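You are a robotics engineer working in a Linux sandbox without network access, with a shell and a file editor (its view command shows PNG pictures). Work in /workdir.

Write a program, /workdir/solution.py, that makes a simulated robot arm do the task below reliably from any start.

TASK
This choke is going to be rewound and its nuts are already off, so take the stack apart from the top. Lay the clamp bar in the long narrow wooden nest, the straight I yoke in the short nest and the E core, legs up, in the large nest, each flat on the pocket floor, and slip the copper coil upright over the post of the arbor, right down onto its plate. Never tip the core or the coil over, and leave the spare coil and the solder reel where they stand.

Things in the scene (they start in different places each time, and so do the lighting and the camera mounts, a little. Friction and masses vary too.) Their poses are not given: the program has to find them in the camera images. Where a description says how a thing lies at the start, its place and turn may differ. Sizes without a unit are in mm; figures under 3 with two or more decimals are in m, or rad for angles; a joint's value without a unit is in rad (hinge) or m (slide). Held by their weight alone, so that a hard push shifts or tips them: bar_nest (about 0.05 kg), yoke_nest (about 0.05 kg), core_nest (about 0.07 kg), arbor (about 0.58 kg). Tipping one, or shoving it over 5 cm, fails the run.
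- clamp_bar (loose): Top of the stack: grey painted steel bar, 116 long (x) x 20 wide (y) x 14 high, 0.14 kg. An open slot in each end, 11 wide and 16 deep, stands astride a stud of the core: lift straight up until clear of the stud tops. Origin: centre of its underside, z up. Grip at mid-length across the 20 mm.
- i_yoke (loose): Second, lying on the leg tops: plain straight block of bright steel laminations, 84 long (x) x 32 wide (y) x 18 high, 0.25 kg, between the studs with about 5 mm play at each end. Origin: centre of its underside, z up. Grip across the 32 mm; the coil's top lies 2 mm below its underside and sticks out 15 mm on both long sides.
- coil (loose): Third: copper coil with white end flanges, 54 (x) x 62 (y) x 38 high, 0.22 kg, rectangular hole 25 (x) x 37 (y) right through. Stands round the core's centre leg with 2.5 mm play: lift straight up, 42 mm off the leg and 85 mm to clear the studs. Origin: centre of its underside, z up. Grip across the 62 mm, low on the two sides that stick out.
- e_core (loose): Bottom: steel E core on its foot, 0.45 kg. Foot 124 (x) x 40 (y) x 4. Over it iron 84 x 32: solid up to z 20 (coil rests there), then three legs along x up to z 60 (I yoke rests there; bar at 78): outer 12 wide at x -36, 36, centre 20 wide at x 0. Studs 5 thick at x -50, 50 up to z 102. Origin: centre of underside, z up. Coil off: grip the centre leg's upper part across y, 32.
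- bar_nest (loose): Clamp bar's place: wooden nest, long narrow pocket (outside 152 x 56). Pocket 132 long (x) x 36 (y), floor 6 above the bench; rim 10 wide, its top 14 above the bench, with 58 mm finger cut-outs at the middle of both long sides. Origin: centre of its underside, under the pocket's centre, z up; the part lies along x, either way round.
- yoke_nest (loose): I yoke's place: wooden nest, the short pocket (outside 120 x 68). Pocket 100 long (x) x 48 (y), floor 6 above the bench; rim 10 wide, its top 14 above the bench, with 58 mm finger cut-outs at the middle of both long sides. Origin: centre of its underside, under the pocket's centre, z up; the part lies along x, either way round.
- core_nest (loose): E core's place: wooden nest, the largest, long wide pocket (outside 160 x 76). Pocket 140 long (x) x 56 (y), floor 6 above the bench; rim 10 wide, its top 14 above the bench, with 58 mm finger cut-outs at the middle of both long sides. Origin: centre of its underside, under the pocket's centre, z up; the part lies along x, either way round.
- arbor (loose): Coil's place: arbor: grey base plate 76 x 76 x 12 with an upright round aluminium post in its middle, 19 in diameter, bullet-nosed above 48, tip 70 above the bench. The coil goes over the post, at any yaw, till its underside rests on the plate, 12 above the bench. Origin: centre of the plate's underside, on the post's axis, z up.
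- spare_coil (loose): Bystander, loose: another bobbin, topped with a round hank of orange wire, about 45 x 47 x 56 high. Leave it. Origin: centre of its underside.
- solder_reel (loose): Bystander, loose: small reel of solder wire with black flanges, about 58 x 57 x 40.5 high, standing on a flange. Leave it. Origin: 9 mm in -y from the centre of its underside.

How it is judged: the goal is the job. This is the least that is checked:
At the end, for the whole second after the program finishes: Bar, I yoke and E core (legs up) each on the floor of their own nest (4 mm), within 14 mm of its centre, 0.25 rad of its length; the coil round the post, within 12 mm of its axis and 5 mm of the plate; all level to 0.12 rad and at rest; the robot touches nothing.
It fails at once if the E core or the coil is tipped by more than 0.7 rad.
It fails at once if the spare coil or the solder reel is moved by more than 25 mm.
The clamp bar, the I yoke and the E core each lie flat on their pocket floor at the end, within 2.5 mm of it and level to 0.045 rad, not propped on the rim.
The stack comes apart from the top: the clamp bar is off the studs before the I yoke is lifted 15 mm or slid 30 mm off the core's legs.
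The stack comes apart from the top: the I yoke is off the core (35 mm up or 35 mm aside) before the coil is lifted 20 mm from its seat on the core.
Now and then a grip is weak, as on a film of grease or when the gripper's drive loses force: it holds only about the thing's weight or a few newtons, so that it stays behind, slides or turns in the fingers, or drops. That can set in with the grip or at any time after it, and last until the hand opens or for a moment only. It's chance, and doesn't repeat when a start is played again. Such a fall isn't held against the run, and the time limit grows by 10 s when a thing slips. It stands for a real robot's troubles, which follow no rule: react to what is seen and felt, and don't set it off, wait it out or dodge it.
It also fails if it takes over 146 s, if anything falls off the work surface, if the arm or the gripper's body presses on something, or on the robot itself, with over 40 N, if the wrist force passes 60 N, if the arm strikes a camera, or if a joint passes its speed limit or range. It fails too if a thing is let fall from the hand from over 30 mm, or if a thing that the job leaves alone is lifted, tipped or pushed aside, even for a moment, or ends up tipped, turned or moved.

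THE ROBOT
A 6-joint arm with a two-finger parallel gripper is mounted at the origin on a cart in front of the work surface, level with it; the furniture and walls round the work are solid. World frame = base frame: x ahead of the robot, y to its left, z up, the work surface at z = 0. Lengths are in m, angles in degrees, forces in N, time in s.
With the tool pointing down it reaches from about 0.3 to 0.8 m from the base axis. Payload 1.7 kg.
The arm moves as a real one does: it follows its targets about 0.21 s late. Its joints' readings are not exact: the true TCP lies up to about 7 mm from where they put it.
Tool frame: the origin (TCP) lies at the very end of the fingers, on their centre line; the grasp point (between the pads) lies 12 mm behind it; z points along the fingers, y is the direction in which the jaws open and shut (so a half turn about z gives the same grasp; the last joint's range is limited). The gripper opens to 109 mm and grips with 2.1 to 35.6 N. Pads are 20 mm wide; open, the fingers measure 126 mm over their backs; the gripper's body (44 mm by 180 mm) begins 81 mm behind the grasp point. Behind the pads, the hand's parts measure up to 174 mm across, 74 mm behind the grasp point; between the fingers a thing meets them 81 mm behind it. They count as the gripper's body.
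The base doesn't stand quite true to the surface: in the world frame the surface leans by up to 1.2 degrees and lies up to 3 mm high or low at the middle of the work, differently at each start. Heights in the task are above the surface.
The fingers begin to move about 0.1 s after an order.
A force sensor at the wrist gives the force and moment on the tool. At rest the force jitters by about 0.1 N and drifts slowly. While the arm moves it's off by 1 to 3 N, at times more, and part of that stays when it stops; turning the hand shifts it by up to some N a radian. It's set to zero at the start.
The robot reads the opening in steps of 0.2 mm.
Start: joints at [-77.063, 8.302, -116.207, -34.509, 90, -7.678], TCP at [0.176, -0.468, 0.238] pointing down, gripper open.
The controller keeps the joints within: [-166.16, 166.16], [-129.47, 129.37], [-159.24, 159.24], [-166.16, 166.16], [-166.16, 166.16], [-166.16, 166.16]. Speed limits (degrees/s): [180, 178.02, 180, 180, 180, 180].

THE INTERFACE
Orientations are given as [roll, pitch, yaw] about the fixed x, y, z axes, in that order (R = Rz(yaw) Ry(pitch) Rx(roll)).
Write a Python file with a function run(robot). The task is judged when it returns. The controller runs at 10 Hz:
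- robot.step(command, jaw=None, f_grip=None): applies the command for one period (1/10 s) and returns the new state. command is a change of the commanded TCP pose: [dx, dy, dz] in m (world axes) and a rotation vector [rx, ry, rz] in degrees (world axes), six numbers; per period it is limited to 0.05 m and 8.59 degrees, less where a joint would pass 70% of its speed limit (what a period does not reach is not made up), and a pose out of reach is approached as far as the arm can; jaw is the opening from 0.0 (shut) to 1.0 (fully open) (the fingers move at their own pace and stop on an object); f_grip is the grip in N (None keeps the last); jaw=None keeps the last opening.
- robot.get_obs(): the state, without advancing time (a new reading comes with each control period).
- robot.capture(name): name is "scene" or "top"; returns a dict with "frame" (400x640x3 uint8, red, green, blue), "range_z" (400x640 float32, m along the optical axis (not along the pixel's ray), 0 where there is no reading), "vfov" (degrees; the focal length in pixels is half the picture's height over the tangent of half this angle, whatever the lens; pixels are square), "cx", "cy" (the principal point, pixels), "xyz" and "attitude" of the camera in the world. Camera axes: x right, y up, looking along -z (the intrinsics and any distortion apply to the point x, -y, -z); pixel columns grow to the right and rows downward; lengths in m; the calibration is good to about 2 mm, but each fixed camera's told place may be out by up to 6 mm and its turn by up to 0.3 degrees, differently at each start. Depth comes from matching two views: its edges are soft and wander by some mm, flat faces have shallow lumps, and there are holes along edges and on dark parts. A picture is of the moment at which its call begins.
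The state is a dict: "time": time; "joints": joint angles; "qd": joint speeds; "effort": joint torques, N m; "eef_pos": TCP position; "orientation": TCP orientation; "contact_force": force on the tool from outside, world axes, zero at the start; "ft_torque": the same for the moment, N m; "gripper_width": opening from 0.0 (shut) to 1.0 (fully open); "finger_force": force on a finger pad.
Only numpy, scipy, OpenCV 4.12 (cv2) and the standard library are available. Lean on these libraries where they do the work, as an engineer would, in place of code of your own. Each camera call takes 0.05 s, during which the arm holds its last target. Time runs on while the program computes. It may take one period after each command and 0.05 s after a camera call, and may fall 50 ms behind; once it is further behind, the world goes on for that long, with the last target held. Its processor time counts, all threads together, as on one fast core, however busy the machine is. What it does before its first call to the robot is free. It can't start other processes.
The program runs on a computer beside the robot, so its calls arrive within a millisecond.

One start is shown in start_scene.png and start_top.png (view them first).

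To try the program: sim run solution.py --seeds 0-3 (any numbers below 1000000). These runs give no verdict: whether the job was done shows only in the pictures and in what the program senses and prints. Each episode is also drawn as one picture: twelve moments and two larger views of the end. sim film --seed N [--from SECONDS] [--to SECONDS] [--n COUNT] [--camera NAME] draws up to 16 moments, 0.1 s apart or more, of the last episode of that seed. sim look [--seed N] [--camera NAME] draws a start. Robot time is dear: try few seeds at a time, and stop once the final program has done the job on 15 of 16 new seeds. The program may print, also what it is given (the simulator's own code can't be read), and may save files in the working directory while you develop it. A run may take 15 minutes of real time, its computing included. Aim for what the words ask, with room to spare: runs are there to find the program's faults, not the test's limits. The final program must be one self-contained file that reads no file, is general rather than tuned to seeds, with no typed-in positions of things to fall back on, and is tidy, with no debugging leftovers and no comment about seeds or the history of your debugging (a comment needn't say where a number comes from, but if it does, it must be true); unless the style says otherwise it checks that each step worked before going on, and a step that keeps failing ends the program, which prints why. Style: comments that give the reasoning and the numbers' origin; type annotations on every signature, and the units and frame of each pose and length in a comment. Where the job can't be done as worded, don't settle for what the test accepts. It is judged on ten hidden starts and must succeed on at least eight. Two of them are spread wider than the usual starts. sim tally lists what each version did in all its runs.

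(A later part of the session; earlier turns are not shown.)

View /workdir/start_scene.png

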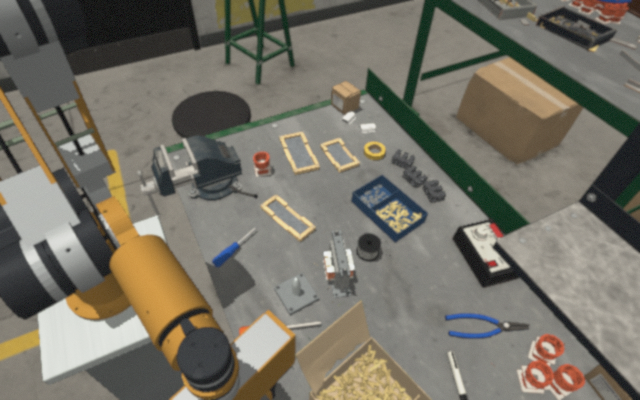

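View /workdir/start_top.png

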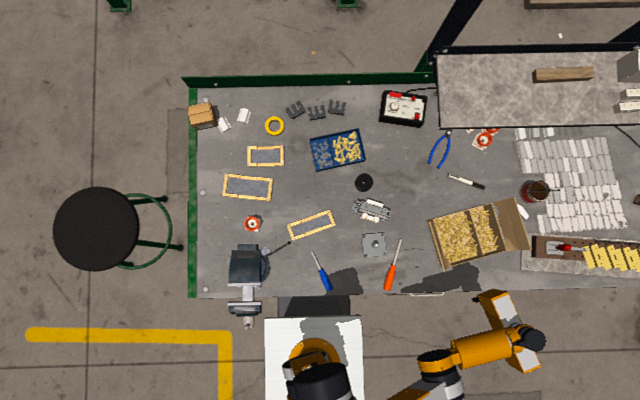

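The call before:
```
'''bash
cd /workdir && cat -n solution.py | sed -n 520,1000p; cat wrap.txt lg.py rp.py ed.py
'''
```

```text
   520	        ridge = light[:, 7:-7] - np.maximum(light[:, :-14], light[:, 14:]) > 12  # brighter than 7 mm to either side
   521	        labels, count = ndimage.label(ndimage.binary_closing(ridge, np.ones((7, 1))))
   522	        for rod in (xy[:, 7:-7][labels == label] for label in range(1, count + 1)):
   523	            if abs(rod[:, 1]).max() > part.holder[0, 4] + 0.005 and abs(rod[:, 1]).min() < part.holder[0, 4] - 0.003:
   524	                return rod
   525	        return np.empty((0, 2))
   526	
   527	    def in_stack(self, part: Part) -> Array:
   528	        """The part's pose as the top of the stack, which is sought anew if it is not where it was."""
   529	        shape = stack_shape(PARTS[PARTS.index(part):])
   530	        self.stack, match = fit(self.views, shape, self.stack, FLAT, 3)
   531	        if match < 0.3:  # in the right place it matches with 0.3 to 0.45
   532	            wider, better = best_fit(self.views, shape, self.stack, (-15, 0, 15), 6)
   533	            self.stack = wider if better > 1.1 * match else self.stack
   534	        return at_height(self.stack, part.seat)
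   535	
   536	    def judge(self, part: Part, pose: Array) -> tuple[float, float]:
   537	        """The share of the part's surface that depth confirms at pose, and how much higher (m) it shows it."""
   538	        error = height_error(self.views, part.shape, pose)
   539	        return (float(np.mean(abs(error) < 0.007)), float(np.median(error))) if len(error) else (0.0, np.inf)
   540	
   541	    def is_home(self, part: Part, felt: bool) -> bool:
   542	        """Whether the part is down in its holder. felt: it was let go at the floor's height, which a part on the
   543	        rim or the post cannot be; the pictures then only have to show that it has stayed.
   544	        """
   545	        holder = self.holders[part.name]
   546	        start = at_height(holder, part.floor) + [*part.aside, 0, 0]
   547	        pose, match = best_fit(self.views, part.shape, start, tuple(range(0, 180, 20)) if part == COIL else (0,), 3)
   548	        share, higher = self.judge(part, pose)
   549	        if share < 0.3 or not -0.009 < higher < (0.005 if felt else 0.002):  # depth reads small things 2 mm low
   550	            return False
   551	        if part == COIL:  # this near the axis and this low, the post can only be in the hole
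   552	            return bool(np.linalg.norm(pose[:2] - holder[:2]) < 0.012)
   553	        corners = place(np.array(list(itertools.product((-1, 1), (-1, 1), [0]))) * part.size, pose)[0]
   554	        play = part.holder[1, 3:5] - abs((corners - holder[:3]) @ turn(holder[3]))[:, :2].max(0)
   555	        return bool(play.min() > (-3 * MM if felt else 2 * MM))  # the fit may be 2 to 3 mm out
   556	
   557	    def locate(self, part: Part, before: list[View]) -> Array:
   558	        """The pose of a part that has gone astray; before shows the bench with the part still in the stack."""
   559	        seats = [part.seat] + ([STUD_TOP] if part == BAR else [LEG_TOP] if part == COIL else [])
   560	        guesses = [(at_height(self.stack, z), (0,)) for z in seats]  # fallen back, or caught on studs or legs
   561	        for lump in new_lumps(self.views, before)[:3]:
   562	            top = np.percentile(lump[:, 2], 85)
   563	            upper = lump[lump[:, 2] > top - 0.012, :2]
   564	            axis = np.linalg.eigh(np.cov(upper.T))[1][:, 1]
   565	            z = max(top - min(part.size[2], LEG_TOP), 0)
   566	            turns = tuple(range(0, 180, 20)) if part == COIL else (0,)  # the coil is nearly square
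   567	            guesses.append((np.array([*upper.mean(0), z, np.arctan2(axis[1], axis[0])]), turns))
   568	        found = []
   569	        for guess, turns in guesses:
   570	            pose, match = best_fit(self.views, part.shape, guess, turns, 4)
   571	            share, higher = self.judge(part, pose)
   572	            found.append((share * match, share, pose))
   573	        _, share, pose = max(found, key=lambda f: f[0])
   574	        if share < 0.35:
   575	            raise Failure(f"the {part.name} is not to be seen upright anywhere")
   576	        return pose
   577	
   578	
   579	def plan(solid: Array, start: Array, goal: Array, radius: float, below: float) -> Array:
   580	    """Path of TCP poses (n, 4) from above start to above goal for a load that reaches radius (m) round the TCP
   581	    and below (m) under it. It bends round tall things and stays low, so that a dropped part does little harm.
   582	    """
   583	    load, body = spread(solid, radius + 0.012), spread(solid, BODY_RADIUS)
   584	    lowest = np.maximum(load + np.minimum(0.3 * load, 0.012) + below, body - BODY_ABOVE_TCP) + 0.012  # depth reads low
   585	    s = np.linspace(0, 1, 60)[:, None]
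   586	    line = start + s * (goal - start)
   587	    chord = (goal - start)[:2]
   588	
   589	    def bent(bulge: float) -> Array:
   590	        """The line bulged sideways by this share of its length."""
   591	        return line + 4 * s * (1 - s) * bulge * np.array([-chord[1], chord[0], 0, 0])
   592	
   593	    def cost(path: Array) -> float:
   594	        """Length (m), counted several times over things, and many times outside the comfortable reach."""
   595	        cells = cells_of(path[1:, :2])
   596	        toll = 1 + (load[cells] > 0.01) + 3 * (load[cells] > 0.035) + 50 * (abs(REACH[cells] - 0.56) > 0.2)
   597	        return float(np.linalg.norm(np.diff(path[:, :2], axis=0), axis=1) @ toll)
   598	
   599	    path = min((bent(b) for b in (0, -0.1, 0.1, -0.2, 0.2, -0.3, 0.3, -0.4, 0.4)), key=cost)
   600	    need = lowest[cells_of(path[:, :2])].astype(float)
   601	    need[0], need[-1] = max(need[0], start[2]), max(need[-1], goal[2])
   602	    apart = np.linalg.norm(path[:, None, :2] - path[None, :, :2], axis=2)
   603	    ramps = (need - 0.7 * np.maximum(apart - 0.015, 0)).max(1)  # gentle slopes that the lagging arm can follow
   604	    path[:, 2] = ndimage.uniform_filter1d(ramps, 3, mode="nearest")
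   605	    return path
   606	
   607	
   608	# --------------------------------------------------------------------------------------------------- arm
   609	PERIOD = 0.1       # s
   610	JAW_SPAN = 0.109   # m
   611	GRIP_FORCE = 25.0  # N: over five times the core's weight, yet a part slides before the wrist is overloaded
   612	FAST, CARRY, NEAR = 0.45, 0.26, 0.08  # m/s: empty, loaded, close to things
   613	FEEL, CREEP = 0.025, 0.008  # m/s: where a touch is possible, and where one is due; a knock gives 0.6 N per mm/s
   614	
   615	
   616	class Arm:
   617	    """Moves the TCP in the bench frame and watches the grip."""
   618	
   619	    def __init__(self, robot: Any, bench: Bench) -> None:
   620	        self.robot, self.bench = robot, bench
   621	        self.state = robot.step(np.zeros(6))
   622	        self.offset = np.zeros(4)  # where the cameras see the TCP less where the joints put it
   623	        self.sighted = False
   624	        self.held: Part | None = None
   625	        tool = Rotation.from_euler("xyz", self.state["orientation"], degrees=True)
   626	        self.target = self.pose  # the commanded pose
   627	        square = Rotation.from_matrix(bench.axes @ turn(self.target[3]) @ np.diag([1, -1, -1]))
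   628	        self.state = robot.step(np.r_[0, 0, 0, (square * tool.inv()).as_rotvec(degrees=True)])
   629	        self.parking = self.target.copy()  # the start, which is clear of both cameras' view
   630	
   631	    @property
   632	    def pose(self) -> Array:
   633	        """The TCP's pose. Its yaw does not wrap: the last joint's range keeps it within half a turn of the first's."""
   634	        axes, bearing = self.bench.axes, np.radians(self.state["joints"][0])
   635	        x = axes.T @ Rotation.from_euler("xyz", self.state["orientation"], degrees=True).apply([1, 0, 0])
   636	        yaw = (np.arctan2(x[1], x[0]) - bearing + np.pi) % (2 * np.pi) - np.pi + bearing
   637	        return np.r_[axes.T @ (self.state["eef_pos"] - self.bench.origin), yaw] + self.offset
   638	
   639	    @property
   640	    def force(self) -> Array:
   641	        """Force on the tool, N, bench frame; biased, so only changes count."""
   642	        return self.bench.axes.T @ self.state["contact_force"]
   643	
   644	    @property
   645	    def opening(self) -> float:
   646	        """Between the pads, m."""
   647	        return float(self.state["gripper_width"]) * JAW_SPAN
   648	
   649	    def step(self, target: Array, opening: float | None = None, grip: float | None = None) -> None:
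   650	        """One period towards the target pose, with the jaws' opening (m) and grip (N) if given."""
   651	        change, axes = target - self.target, self.bench.axes
   652	        self.state = self.robot.step(np.r_[axes @ change[:3], axes[:, 2] * np.degrees(change[3])],
   653	                                     jaw=None if opening is None else min(opening / JAW_SPAN, 1.0), f_grip=grip)
   654	        self.target = np.array(target)
   655	        if self.held and self.opening < 0.7 * self.held.width:
   656	            name, self.held = self.held.name, None
   657	            raise Mishap(f"the {name} slipped out of the fingers")
   658	
   659	    def rest(self, periods: int) -> Array:
   660	        """Hold still; gives the mean force (N, bench frame)."""
   661	        forces = []
   662	        for _ in range(periods):
   663	            self.step(self.target)
   664	            forces.append(self.force)
   665	        return np.mean(forces, 0)
   666	
   667	    def settle(self) -> None:
   668	        """Wait for the lagging arm to arrive."""
   669	        for _ in range(12):
   670	            if np.linalg.norm((self.pose - self.target) * [1, 1, 1, 0.1]) < 1.5 * MM:
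   671	                return
   672	            self.rest(1)
   673	        if np.linalg.norm((self.pose - self.target)[:3]) > 4 * MM:  # the controller has cut the command short
   674	            self.target = self.pose
   675	
   676	    def follow(self, path: Array, speed: float, limit: float = 15.0) -> None:
   677	        """Go through the poses (n, 4) at up to speed (m/s); back off if the force changes by more than limit (N)."""
   678	        path = np.vstack([self.target, path])
   679	        # A radian of yaw counts as 0.2 m, which keeps the wrist well under its speed limit.
   680	        gone = np.r_[0, np.cumsum(np.linalg.norm(np.diff(path, axis=0) * [1, 1, 1, 0.2], axis=1))]
   681	        periods = int(max(1.5 * gone[-1] / speed, np.sqrt(6 * gone[-1] / 1.2)) / PERIOD) + 1  # up to 1.2 m/s^2
   682	        free = self.force
   683	        for s in np.arange(1, periods + 1) / periods:
   684	            self.step(np.array([np.interp(gone[-1] * s * s * (3 - 2 * s), gone, axis) for axis in path.T]))
   685	            if np.linalg.norm(self.force - free) > limit:
   686	                self.step(self.pose + [0, 0, 2 * MM, 0])
   687	                raise Mishap("the hand ran into something")
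   688	
   689	    def move(self, goal: Array, speed: float, limit: float = 15.0) -> None:
   690	        """Go straight to the pose."""
   691	        self.follow(goal[None], speed, limit)
   692	
   693	    def travel(self, goal: Array) -> None:
   694	        """Go over the bench to the pose, or as near above it as is clear."""
   695	        if self.held:
   696	            radius, below = float(np.hypot(*self.held.size[:2])), self.held.grip + 0.01  # it may slide a little
   697	            path = plan(self.bench.obstacles, self.target, goal, radius, below)
   698	        else:  # above every part, wherever it may have got to since the last look
   699	            path = plan(self.bench.obstacles, self.target, goal, 0.063, 0.01)  # 126 mm over the open fingers
   700	            path[:, 2] = np.maximum(path[:, 2], STUD_TOP + 0.035)
   701	        if path[0, 2] > self.target[2] + 5 * MM:
   702	            self.move(at_height(self.target, path[0, 2]), CARRY if self.held else FAST)
   703	            self.rest(1)
   704	        self.follow(path, CARRY if self.held else FAST)
   705	
   706	    def descend(self, goal: Array) -> None:
   707	        """Move over the pose and go down to it: briskly where the hand's body has room, else by feel."""
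   708	        self.move(at_height(goal, self.target[2]), NEAR)
   709	        roomy = float(np.clip(self.bench.headroom(goal, 0.012)[0], goal[2], max(self.target[2], goal[2])))
   710	        self.move(at_height(goal, roomy), 1.5 * NEAR, limit=8)
   711	        self.settle()
   712	        if roomy > goal[2] and self.press(goal[2], FEEL, self.rest(1), 6.0):
   713	            raise Mishap("the hand has no room to go down")
   714	
   715	    def facing(self, pose: Array) -> Array:
   716	        """The pose, or the same grasp half a turn round: whichever is nearer and leaves the last joint room."""
   717	        yaws = pose[3] + np.pi * np.arange(-3, 4)
   718	        yaws = yaws[abs(yaws - np.arctan2(pose[1], pose[0])) < np.radians(145)]  # range 166, shoulder offset 10
   719	        return np.r_[pose[:3], yaws[abs(yaws - self.target[3]).argmin()]]
   720	
   721	    def sight(self) -> None:
   722	        """Find the hand in both cameras and correct the arm's idea of where it is."""
   723	        self.settle()
   724	        for reach in (3, 8) if self.sighted else (8, 8):  # steps of 3 mm; the errors add up to 20 mm
   725	            self.state = self.robot.get_obs()
   726	            believed = self.pose
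   727	            views = self.bench.look(1)
   728	            seen, match = fit(views, HAND, fit(views, HAND, believed, SHIFT, reach)[0], SHIFT, 1)
   729	            if match > 0.15:  # 0.5 in full view, half that where the forearm hides much of it
   730	                self.offset += seen - believed
   731	                self.target += seen - believed
   732	                self.sighted = True
   733	                return
   734	        raise Failure("the cameras do not find the hand")
   735	
   736	    def jaws(self, opening: float, grip: float = GRIP_FORCE) -> None:
   737	        """Order an opening (m) and wait until the fingers stop."""
   738	        self.step(self.target, opening, grip)
   739	        for waited in range(20):
   740	            last = self.opening
   741	            self.rest(1)
   742	            if waited > 1 and abs(self.opening - last) < 0.3 * MM:
   743	                return
   744	
   745	    def press(self, lowest: float, speed: float, free: Array, limit: float, give: bool = False) -> bool:
   746	        """Go down to the height lowest (m) until the force has risen by limit (N) over free; True if it has.
   747	
   748	        With give, the hand moves aside with any sideways force, so that a slope guides it.
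   749	        """
   750	        for _ in range(int((self.target[2] - lowest) / (speed * PERIOD)) + 4):  # 4 periods more for the lag
   751	            push = self.force - free
   752	            if push[2] > limit:
< truncated lines 234-250 >
...gher than due by less than this is on the floor; the rim is 8 mm high
   770	
   771	
   772	def reach_down(arm: Arm, grasp: Array, top: float, opening: float) -> Array:
   773	    """Bring the fingers, open by opening (m), down to the pose grasp round a thing whose top is at the height top
   774	    (m, bench frame). Gives the force (N, bench frame) on the empty hand there.
   775	    """
   776	    arm.step(arm.target, opening, GRIP_FORCE)
   777	    arm.travel(at_height(grasp, top + 0.03))
   778	    arm.sight()
   779	    arm.descend(at_height(grasp, top + 0.01))
   780	    empty = arm.rest(2)
   781	    go_down(arm, grasp[2], empty)
   782	    return empty
   783	
   784	
   785	def go_down(arm: Arm, height: float, empty: Array) -> None:
   786	    """Lower the open fingers by feel to height (m, bench frame), or to just above whatever they come to stand on."""
   787	    arm.press(height, FEEL, empty, 3.0)
   788	    for _ in range(3):
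   789	        if (arm.rest(1) - empty)[2] < 1.5:
   790	            return
   791	        arm.move(arm.target + [0, 0, MM, 0], NEAR, limit=40)
   792	        arm.rest(2)
   793	
   794	
   795	def pick(arm: Arm, part: Part, pose: Array) -> Part:
   796	    """Grip the part that lies at pose, make sure that it comes along alone, and lift it clear. Gives it as held."""
   797	    grasp = arm.facing(at_height(pose, pose[2] + part.grip))
   798	    empty = reach_down(arm, grasp, pose[2] + min(part.size[2], LEG_TOP), part.width + 0.024)
   799	    grasp = arm.target
   800	    part = replace(part, grip=grasp[2] - pose[2])  # higher than meant if the fingers stood on something
   801	    for _ in range(3):
   802	        arm.jaws(0.0)
   803	        if not -0.005 < arm.opening - part.width < 0.014:  # a leaning part is wider until it is lifted
   804	            raise Mishap(f"the fingers stopped at {arm.opening / MM:.0f} mm, which is not the {part.name}")
   805	        arm.held = part
   806	        arm.move(grasp + [0, 0, 0.006, 0], NEAR / 2, limit=25)
   807	        arm.rest(2)
   808	        carried = arm.rest(2)
   809	        weight, due = (empty - carried)[2], 9.81 * part.mass
   810	        firm = arm.state["finger_force"] > GRIP_FORCE / 2 and arm.opening < part.width + 0.008
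   811	        if firm and 0.4 * due < weight < 1.4 * due + 1.5:  # masses vary, and the sensor is up to 1.5 N out
   812	            break
   813	        print(f"{arm.state['time']:.1f} s: bad grip on the {part.name} ({weight:.1f} N lifted, "
   814	              f"{arm.state['finger_force']:.0f} N on the pads); gripping anew")
   815	        arm.press(grasp[2], FEEL, empty, 3.0)
   816	        arm.held = None
   817	        arm.jaws(part.width + 0.016)
   818	        go_down(arm, grasp[2], empty)
   819	    else:
   820	        raise Mishap(f"no good grip on the {part.name}")
   821	    arm.bench.take_off_map(part, pose)
   822	    if part != CORE and np.linalg.norm(pose[:2] - arm.bench.stack[:2]) < 0.08:
   823	        clear = STUD_TOP + 0.015
   824	    elif part == COIL and np.linalg.norm(pose[:2] - arm.bench.holders[part.name][:2]) < 0.03:
   825	        clear = POST_TOP + 0.015
   826	    else:
   827	        clear = 0.0
   828	    arm.move(at_height(grasp, max(clear, pose[2] + 0.025) + part.grip), 1.5 * NEAR)
   829	    arm.rest(1)
   830	    return part
   831	
   832	
   833	def free_yaw(arm: Arm, pose: Array) -> float:
   834	    """The yaw nearest to the present one at which the fingers and the hand's body have room at pose."""
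   835	    poses = np.array([arm.facing(np.r_[pose[:3], arm.target[3] + t]) for t in np.radians(np.arange(-90, 90, 15))])
   836	    fingers = np.array([[x, side * y, 0] for x in (-0.012, 0, 0.012) for y in (0.04, 0.05) for side in (-1, 1)])
   837	    under = arm.bench.obstacles[cells_of(place(fingers, poses)[..., :2])].max(1)
   838	    lowest = np.maximum(np.maximum(under, arm.bench.headroom(poses, 0.012)), pose[2])
   839	    return float(poses[(lowest + 0.003 * abs(poses[:, 3] - arm.target[3])).argmin(), 3])
   840	
   841	
   842	def set_down(arm: Arm, part: Part, pose: Array, entry: float) -> bool:
   843	    """Carry the held part to pose, lower it by feel from above the height entry (m, bench frame), and let go.
   844	    True if it came to bear at the pose's height.
   845	    """
   846	    goal, entry = arm.facing(at_height(pose, pose[2] + part.grip)), entry + part.grip
   847	    arm.travel(at_height(goal, entry + 0.03))
   848	    arm.sight()
   849	    arm.descend(at_height(goal, entry + 0.025))  # not lower: the part may have slid down the pads
   850	    free = arm.rest(2)
   851	    if not arm.press(goal[2] + 0.011, FEEL, free, 6.0, give=part == COIL):
   852	        arm.press(goal[2] - 0.008, CREEP, free, 4.0)
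   853	    if arm.pose[2] > goal[2] + SEATED:  # it may have turned in the fingers: a firmer push lays it level again
   854	        arm.press(goal[2], CREEP, free, 14.0, give=part == COIL)
   855	    higher = arm.pose[2] - goal[2]
   856	    if higher > 0.027:  # more than it can have slid, and too high to let go
   857	        raise Mishap(f"the {part.name} sticks {higher / MM:.0f} mm too high")
   858	    arm.held = None
   859	    arm.jaws(part.width + 0.016)
   860	    return bool(higher < SEATED)
   861	
   862	
   863	def put_home(arm: Arm, part: Part) -> bool:
   864	    """Put the held part into its holder; True if it came to bear at the floor's height."""
   865	    pose = at_height(arm.bench.holders[part.name], part.floor) + [*part.aside, 0, 0]
   866	    if part == COIL:
   867	        pose[3] = free_yaw(arm, at_height(pose, part.floor + part.grip))
   868	    return set_down(arm, part, pose, POST_TOP if part == COIL else part.holder[:, 5].max())
   869	
   870	
   871	def put_by(arm: Arm, part: Part) -> None:
   872	    """Stand the held part on the nearest free piece of bench, so that it can be seen and gripped afresh."""
   873	    solid = arm.bench.obstacles
   874	    room = np.maximum(spread(solid, np.hypot(*part.size[:2]) + 0.015), spread(solid, BODY_RADIUS) - 0.07)
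   875	    cost = np.linalg.norm(GRID - arm.target[:2], axis=2) + 100 * np.maximum(room - 0.009, 0)
   876	    cost[(REACH < 0.4) | (REACH > 0.72) | (GRID[..., 0] < 0.35) | (abs(GRID[..., 1]) > 0.28)] = np.inf
   877	    arm.move(at_height(arm.target, max(arm.target[2] + 0.03, STUD_TOP + 0.04)), NEAR)
   878	    set_down(arm, part, np.r_[GRID.reshape(-1, 2)[cost.argmin()], 0, arm.target[3]], 0.02)
   879	
   880	
   881	def free_nest(arm: Arm, bench: Bench, part: Part) -> Part:
   882	    """Slide the part's nest out from under anything that reaches in through a cut-out, as the part could not lie
   883	    flat on it. Gives the part as it is then to be handled.
   884	    """
   885	    start = bench.holders[part.name]
   886	    for attempt in range(3):
   887	        nest, rod = bench.holders[part.name], bench.intruder(part)
   888	        if not len(rod):
   889	            break
   890	        side = np.sign(rod[:, 1].min() + rod[:, 1].max())  # the long side that it comes from
   891	        away = -side * turn(nest[3])[:, 1]
   892	        # The part goes 4.5 mm towards the far side of its 8 mm of play, and the finger tips stay above the rod.
   893	        part = replace(part, aside=tuple(0.0045 * away[:2]), grip=max(part.grip, 0.0095))
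   894	        overlap = part.size[1] - 0.0045 - (side * rod[:, 1]).min()
   895	        if overlap < 0:
   896	            break
   897	        slide = min(overlap + 0.008, 0.046 - np.linalg.norm((nest - start)[:2]))  # 50 mm in all are allowed
   898	        way = place(np.array([[x, -side * (part.holder[0, 4] + y), 0] for y in np.arange(0.01, slide + 0.02, CELL)
   899	                              for x in np.linspace(-1, 1, 30) * part.holder[0, 3]]), nest)[0]
   900	        blocked = np.sum(bench.obstacles[cells_of(way[:, :2])] > 0.025) > 3
   901	        if attempt == 2 or slide < overlap or blocked:
   902	            raise Failure(f"something lies in the nest of the {part.name}, and the nest cannot be slid clear of it")
   903	        print(f"{arm.state['time']:.1f} s: something lies in the nest of the {part.name}; sliding the nest clear")
   904	        # Hold it by the rim beside the cut-outs, at the end where the rod and the hand's body are least in the way.
   905	        holds = np.c_[place(np.array([[-0.042, 0, 0.004], [0.042, 0, 0.004]]), nest)[0], [nest[3]] * 2]
   906	        near_rod = rod[:, 0].mean() * np.array([-1, 1]) > 0
   907	        hold = holds[(bench.headroom(holds, 0.012).clip(0) + 0.01 * near_rod).argmin()]
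   908	        opening = 2 * part.holder[0, 4] + 0.012
   909	        reach_down(arm, arm.facing(hold), part.holder[:, 5].max(), opening)
   910	        arm.jaws(0.0, 4.0)  # lightly, and eased off the bench, so that the arm's wavering cannot press it down
   911	        arm.move(arm.target + [0, 0, MM, 0], NEAR)
   912	        arm.move(arm.target + np.r_[slide * away, 0], NEAR / 2, limit=10)
   913	        arm.settle()
   914	        arm.jaws(opening)
   915	        arm.park()
   916	        bench.survey()
   917	    return part
   918	
   919	
   920	def transfer(arm: Arm, bench: Bench, part: Part, pose: Array, before: list[View]) -> bool:
   921	    """Get the part from pose into its holder, trying again from wherever it ends up; True if that took one try.
   922	    before shows the bench with the part in the stack.
   923	    """
   924	    for attempt in range(5):
   925	        felt = False
   926	        if part == CORE:
   927	            bench.stack = pose
   928	        elif part == COIL and np.linalg.norm(pose[:2] - bench.holders[part.name][:2]) > 0.08:  # in plain view
   929	            bench.holders[part.name] = fit(bench.views, ARBOR, bench.holders[part.name], FLAT, 3)[0]
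   930	        try:
   931	            felt = put_home(arm, pick(arm, part, pose))
   932	        except Mishap as mishap:
   933	            print(f"{arm.state['time']:.1f} s: {mishap}")
   934	            recover(arm, part)
   935	        arm.park()
   936	        bench.survey()
   937	        if bench.is_home(part, felt):
   938	            print(f"{arm.state['time']:.1f} s: the {part.name} is in its place")
   939	            return attempt == 0 and felt
   940	        pose = bench.locate(part, before)
   941	        part = replace(part, grip=PARTS[PARTS.index(part)].grip)  # it may lie aslant: grip it as deep as can be
   942	    raise Failure(f"the {part.name} is not in its place after five tries")
   943	
   944	
   945	def recover(arm: Arm, part: Part) -> None:
   946	    """Get the hand empty and clear after a mishap."""
   947	    try:
   948	        if arm.held:
   949	            put_by(arm, arm.held)
   950	            return
   951	    except Mishap as mishap:
   952	        if arm.held:
   953	            raise Failure(f"{mishap}, and the {part.name} cannot be put down") from mishap
   954	    arm.jaws(max(arm.opening, part.width) + 0.016)
   955	
   956	
   957	def run(robot: Any) -> None:
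   958	    """Do the job, or print why it cannot be done."""
   959	    try:
   960	        bench = Bench(robot)
   961	        arm = Arm(robot, bench)
   962	        done, smooth = [], True
   963	        for part in PARTS:
   964	            part = part if part == COIL else free_nest(arm, bench, part)
   965	            done.append((part, bench.views))
   966	            smooth &= transfer(arm, bench, part, bench.in_stack(part), bench.views)
   967	        if not smooth:  # a falling part may have knocked one that was already in its place
   968	            bench.stack = at_height(bench.holders[CORE.name], CORE.floor)  # where the studs now stand
   969	            bench.obstacles = bench.map_obstacles()
   970	            for part, before in done[:-1]:
   971	                if not bench.is_home(part, felt=True):
   972	                    transfer(arm, bench, part, bench.locate(part, before), before)
   973	        print("All four parts are in their places.")
   974	    except (Failure, Mishap) as reason:
   975	        print(f"Stopped: {reason}")


_run = run
def run(robot):
    import pickle, os, traceback
    class W:
        def __init__(s): s.log=[]; s.shots=[]; s.t=0
        def step(s,c,jaw=None,f_grip=None):
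            o=robot.step(c,jaw=jaw,f_grip=f_grip); s.log.append(dict(o,cmd=np.array(c),jaw=jaw)); s.t=o['time']; return o
        def get_obs(s): return robot.get_obs()
        def capture(s,n):
            c=robot.capture(n); s.shots.append((s.t,n,c)); return c
    w=W()
    try: _run(w)
    except Exception: traceback.print_exc(file=__import__('sys').stdout)
    tag='%05d'%(int(abs(w.shots[0][2]['xyz'][0])*1e7)%100000); print('tag',tag)
    os.makedirs(f'd/r{tag}',exist_ok=True)
    for f in os.listdir(f'd/r{tag}'): os.remove(f'd/r{tag}/'+f)
    pickle.dump(w.log,open(f'd/r{tag}/log.pkl','wb'))
    for i,(t,n,c) in enumerate(w.shots): pickle.dump((t,n,dict(c,range_z=(c['range_z']*1e4).clip(0,65000).astype(np.uint16))),open(f'd/r{tag}/s{i:03d}.pkl','wb'))
import pickle,sys,numpy as np
np.set_printoptions(suppress=True,precision=1,linewidth=200,floatmode='fixed')
L=pickle.load(open(f'd/r{sys.argv[1]}/log.pkl','rb'))
for o in L:
    if float(sys.argv[2])<=o['time']<=float(sys.argv[3]): print('%.2f'%o['time'],o['eef_pos']*1e3,o['cmd'][:3]*1e3,o['contact_force'],o['ft_torque']*100,'%.1f %.1f'%(o['gripper_width']*109,o['finger_force']))
from solution import *
import solution as S, pickle, glob, sys, time
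np.set_printoptions(suppress=True,precision=1,linewidth=200)
U=np.array([1e3,1e3,1e3,57.3])
class Fake:
    def __init__(s,tag):
        s.shots=[]
        for f in sorted(glob.glob(f'd/r{tag}/s*.pkl')):
            t,n,c=pickle.load(open(f,'rb')); c['range_z']=c['range_z'].astype(np.float32)*1e-4; s.shots.append((t,n,c))
        s.i=0; s.log=pickle.load(open(f'd/r{tag}/log.pkl','rb'))
    def capture(s,n):
        t,m,c=s.shots[s.i]; assert m==n; s.i+=1; return c
    def surveys(s): return [i for i in range(6,len(s.shots)-3) if [a[1] for a in s.shots[i:i+4]]==['top','top','scene','scene']]
def draw(v,shape,pose,r=32,z=6,dots=True):
    o=Outline(v,shape,pose); c=v.project(pose[:3]+[0,0,shape[:,[2,5]].mean()])[0]; u0=np.round(c).astype(int)-r
    im=np.pad(v.colour,((100,100),(100,100),(0,0)))[u0[1]+100:u0[1]+100+2*r,u0[0]+100:u0[0]+100+2*r,::-1].astype(np.uint8)
    im=cv2.resize(im,None,fx=z,fy=z,interpolation=cv2.INTER_CUBIC)
    if dots:
      for p in v.project(place(o.points,pose))[0][0]: cv2.circle(im,tuple(((p-u0+.5)*z).astype(int)),1,(255,0,255),-1)
    return im
def hm(H,f=2.5): return cv2.resize(cv2.applyColorMap(np.clip(H/.12*255,0,255).astype(np.uint8),cv2.COLORMAP_TURBO)[::-1,::-1],None,fx=f,fy=f,interpolation=0)
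s=open('solution.py').read()
def between(a,b,new):
    global s
    i=s.index(a); j=s.index(b,i) if b else len(s); s=s[:i]+new+s[j:]
def rep(a,b):
    global s
    assert a in s,a; s=s.replace(a,b)
def save(): open('solution.py','w').write(s)
```

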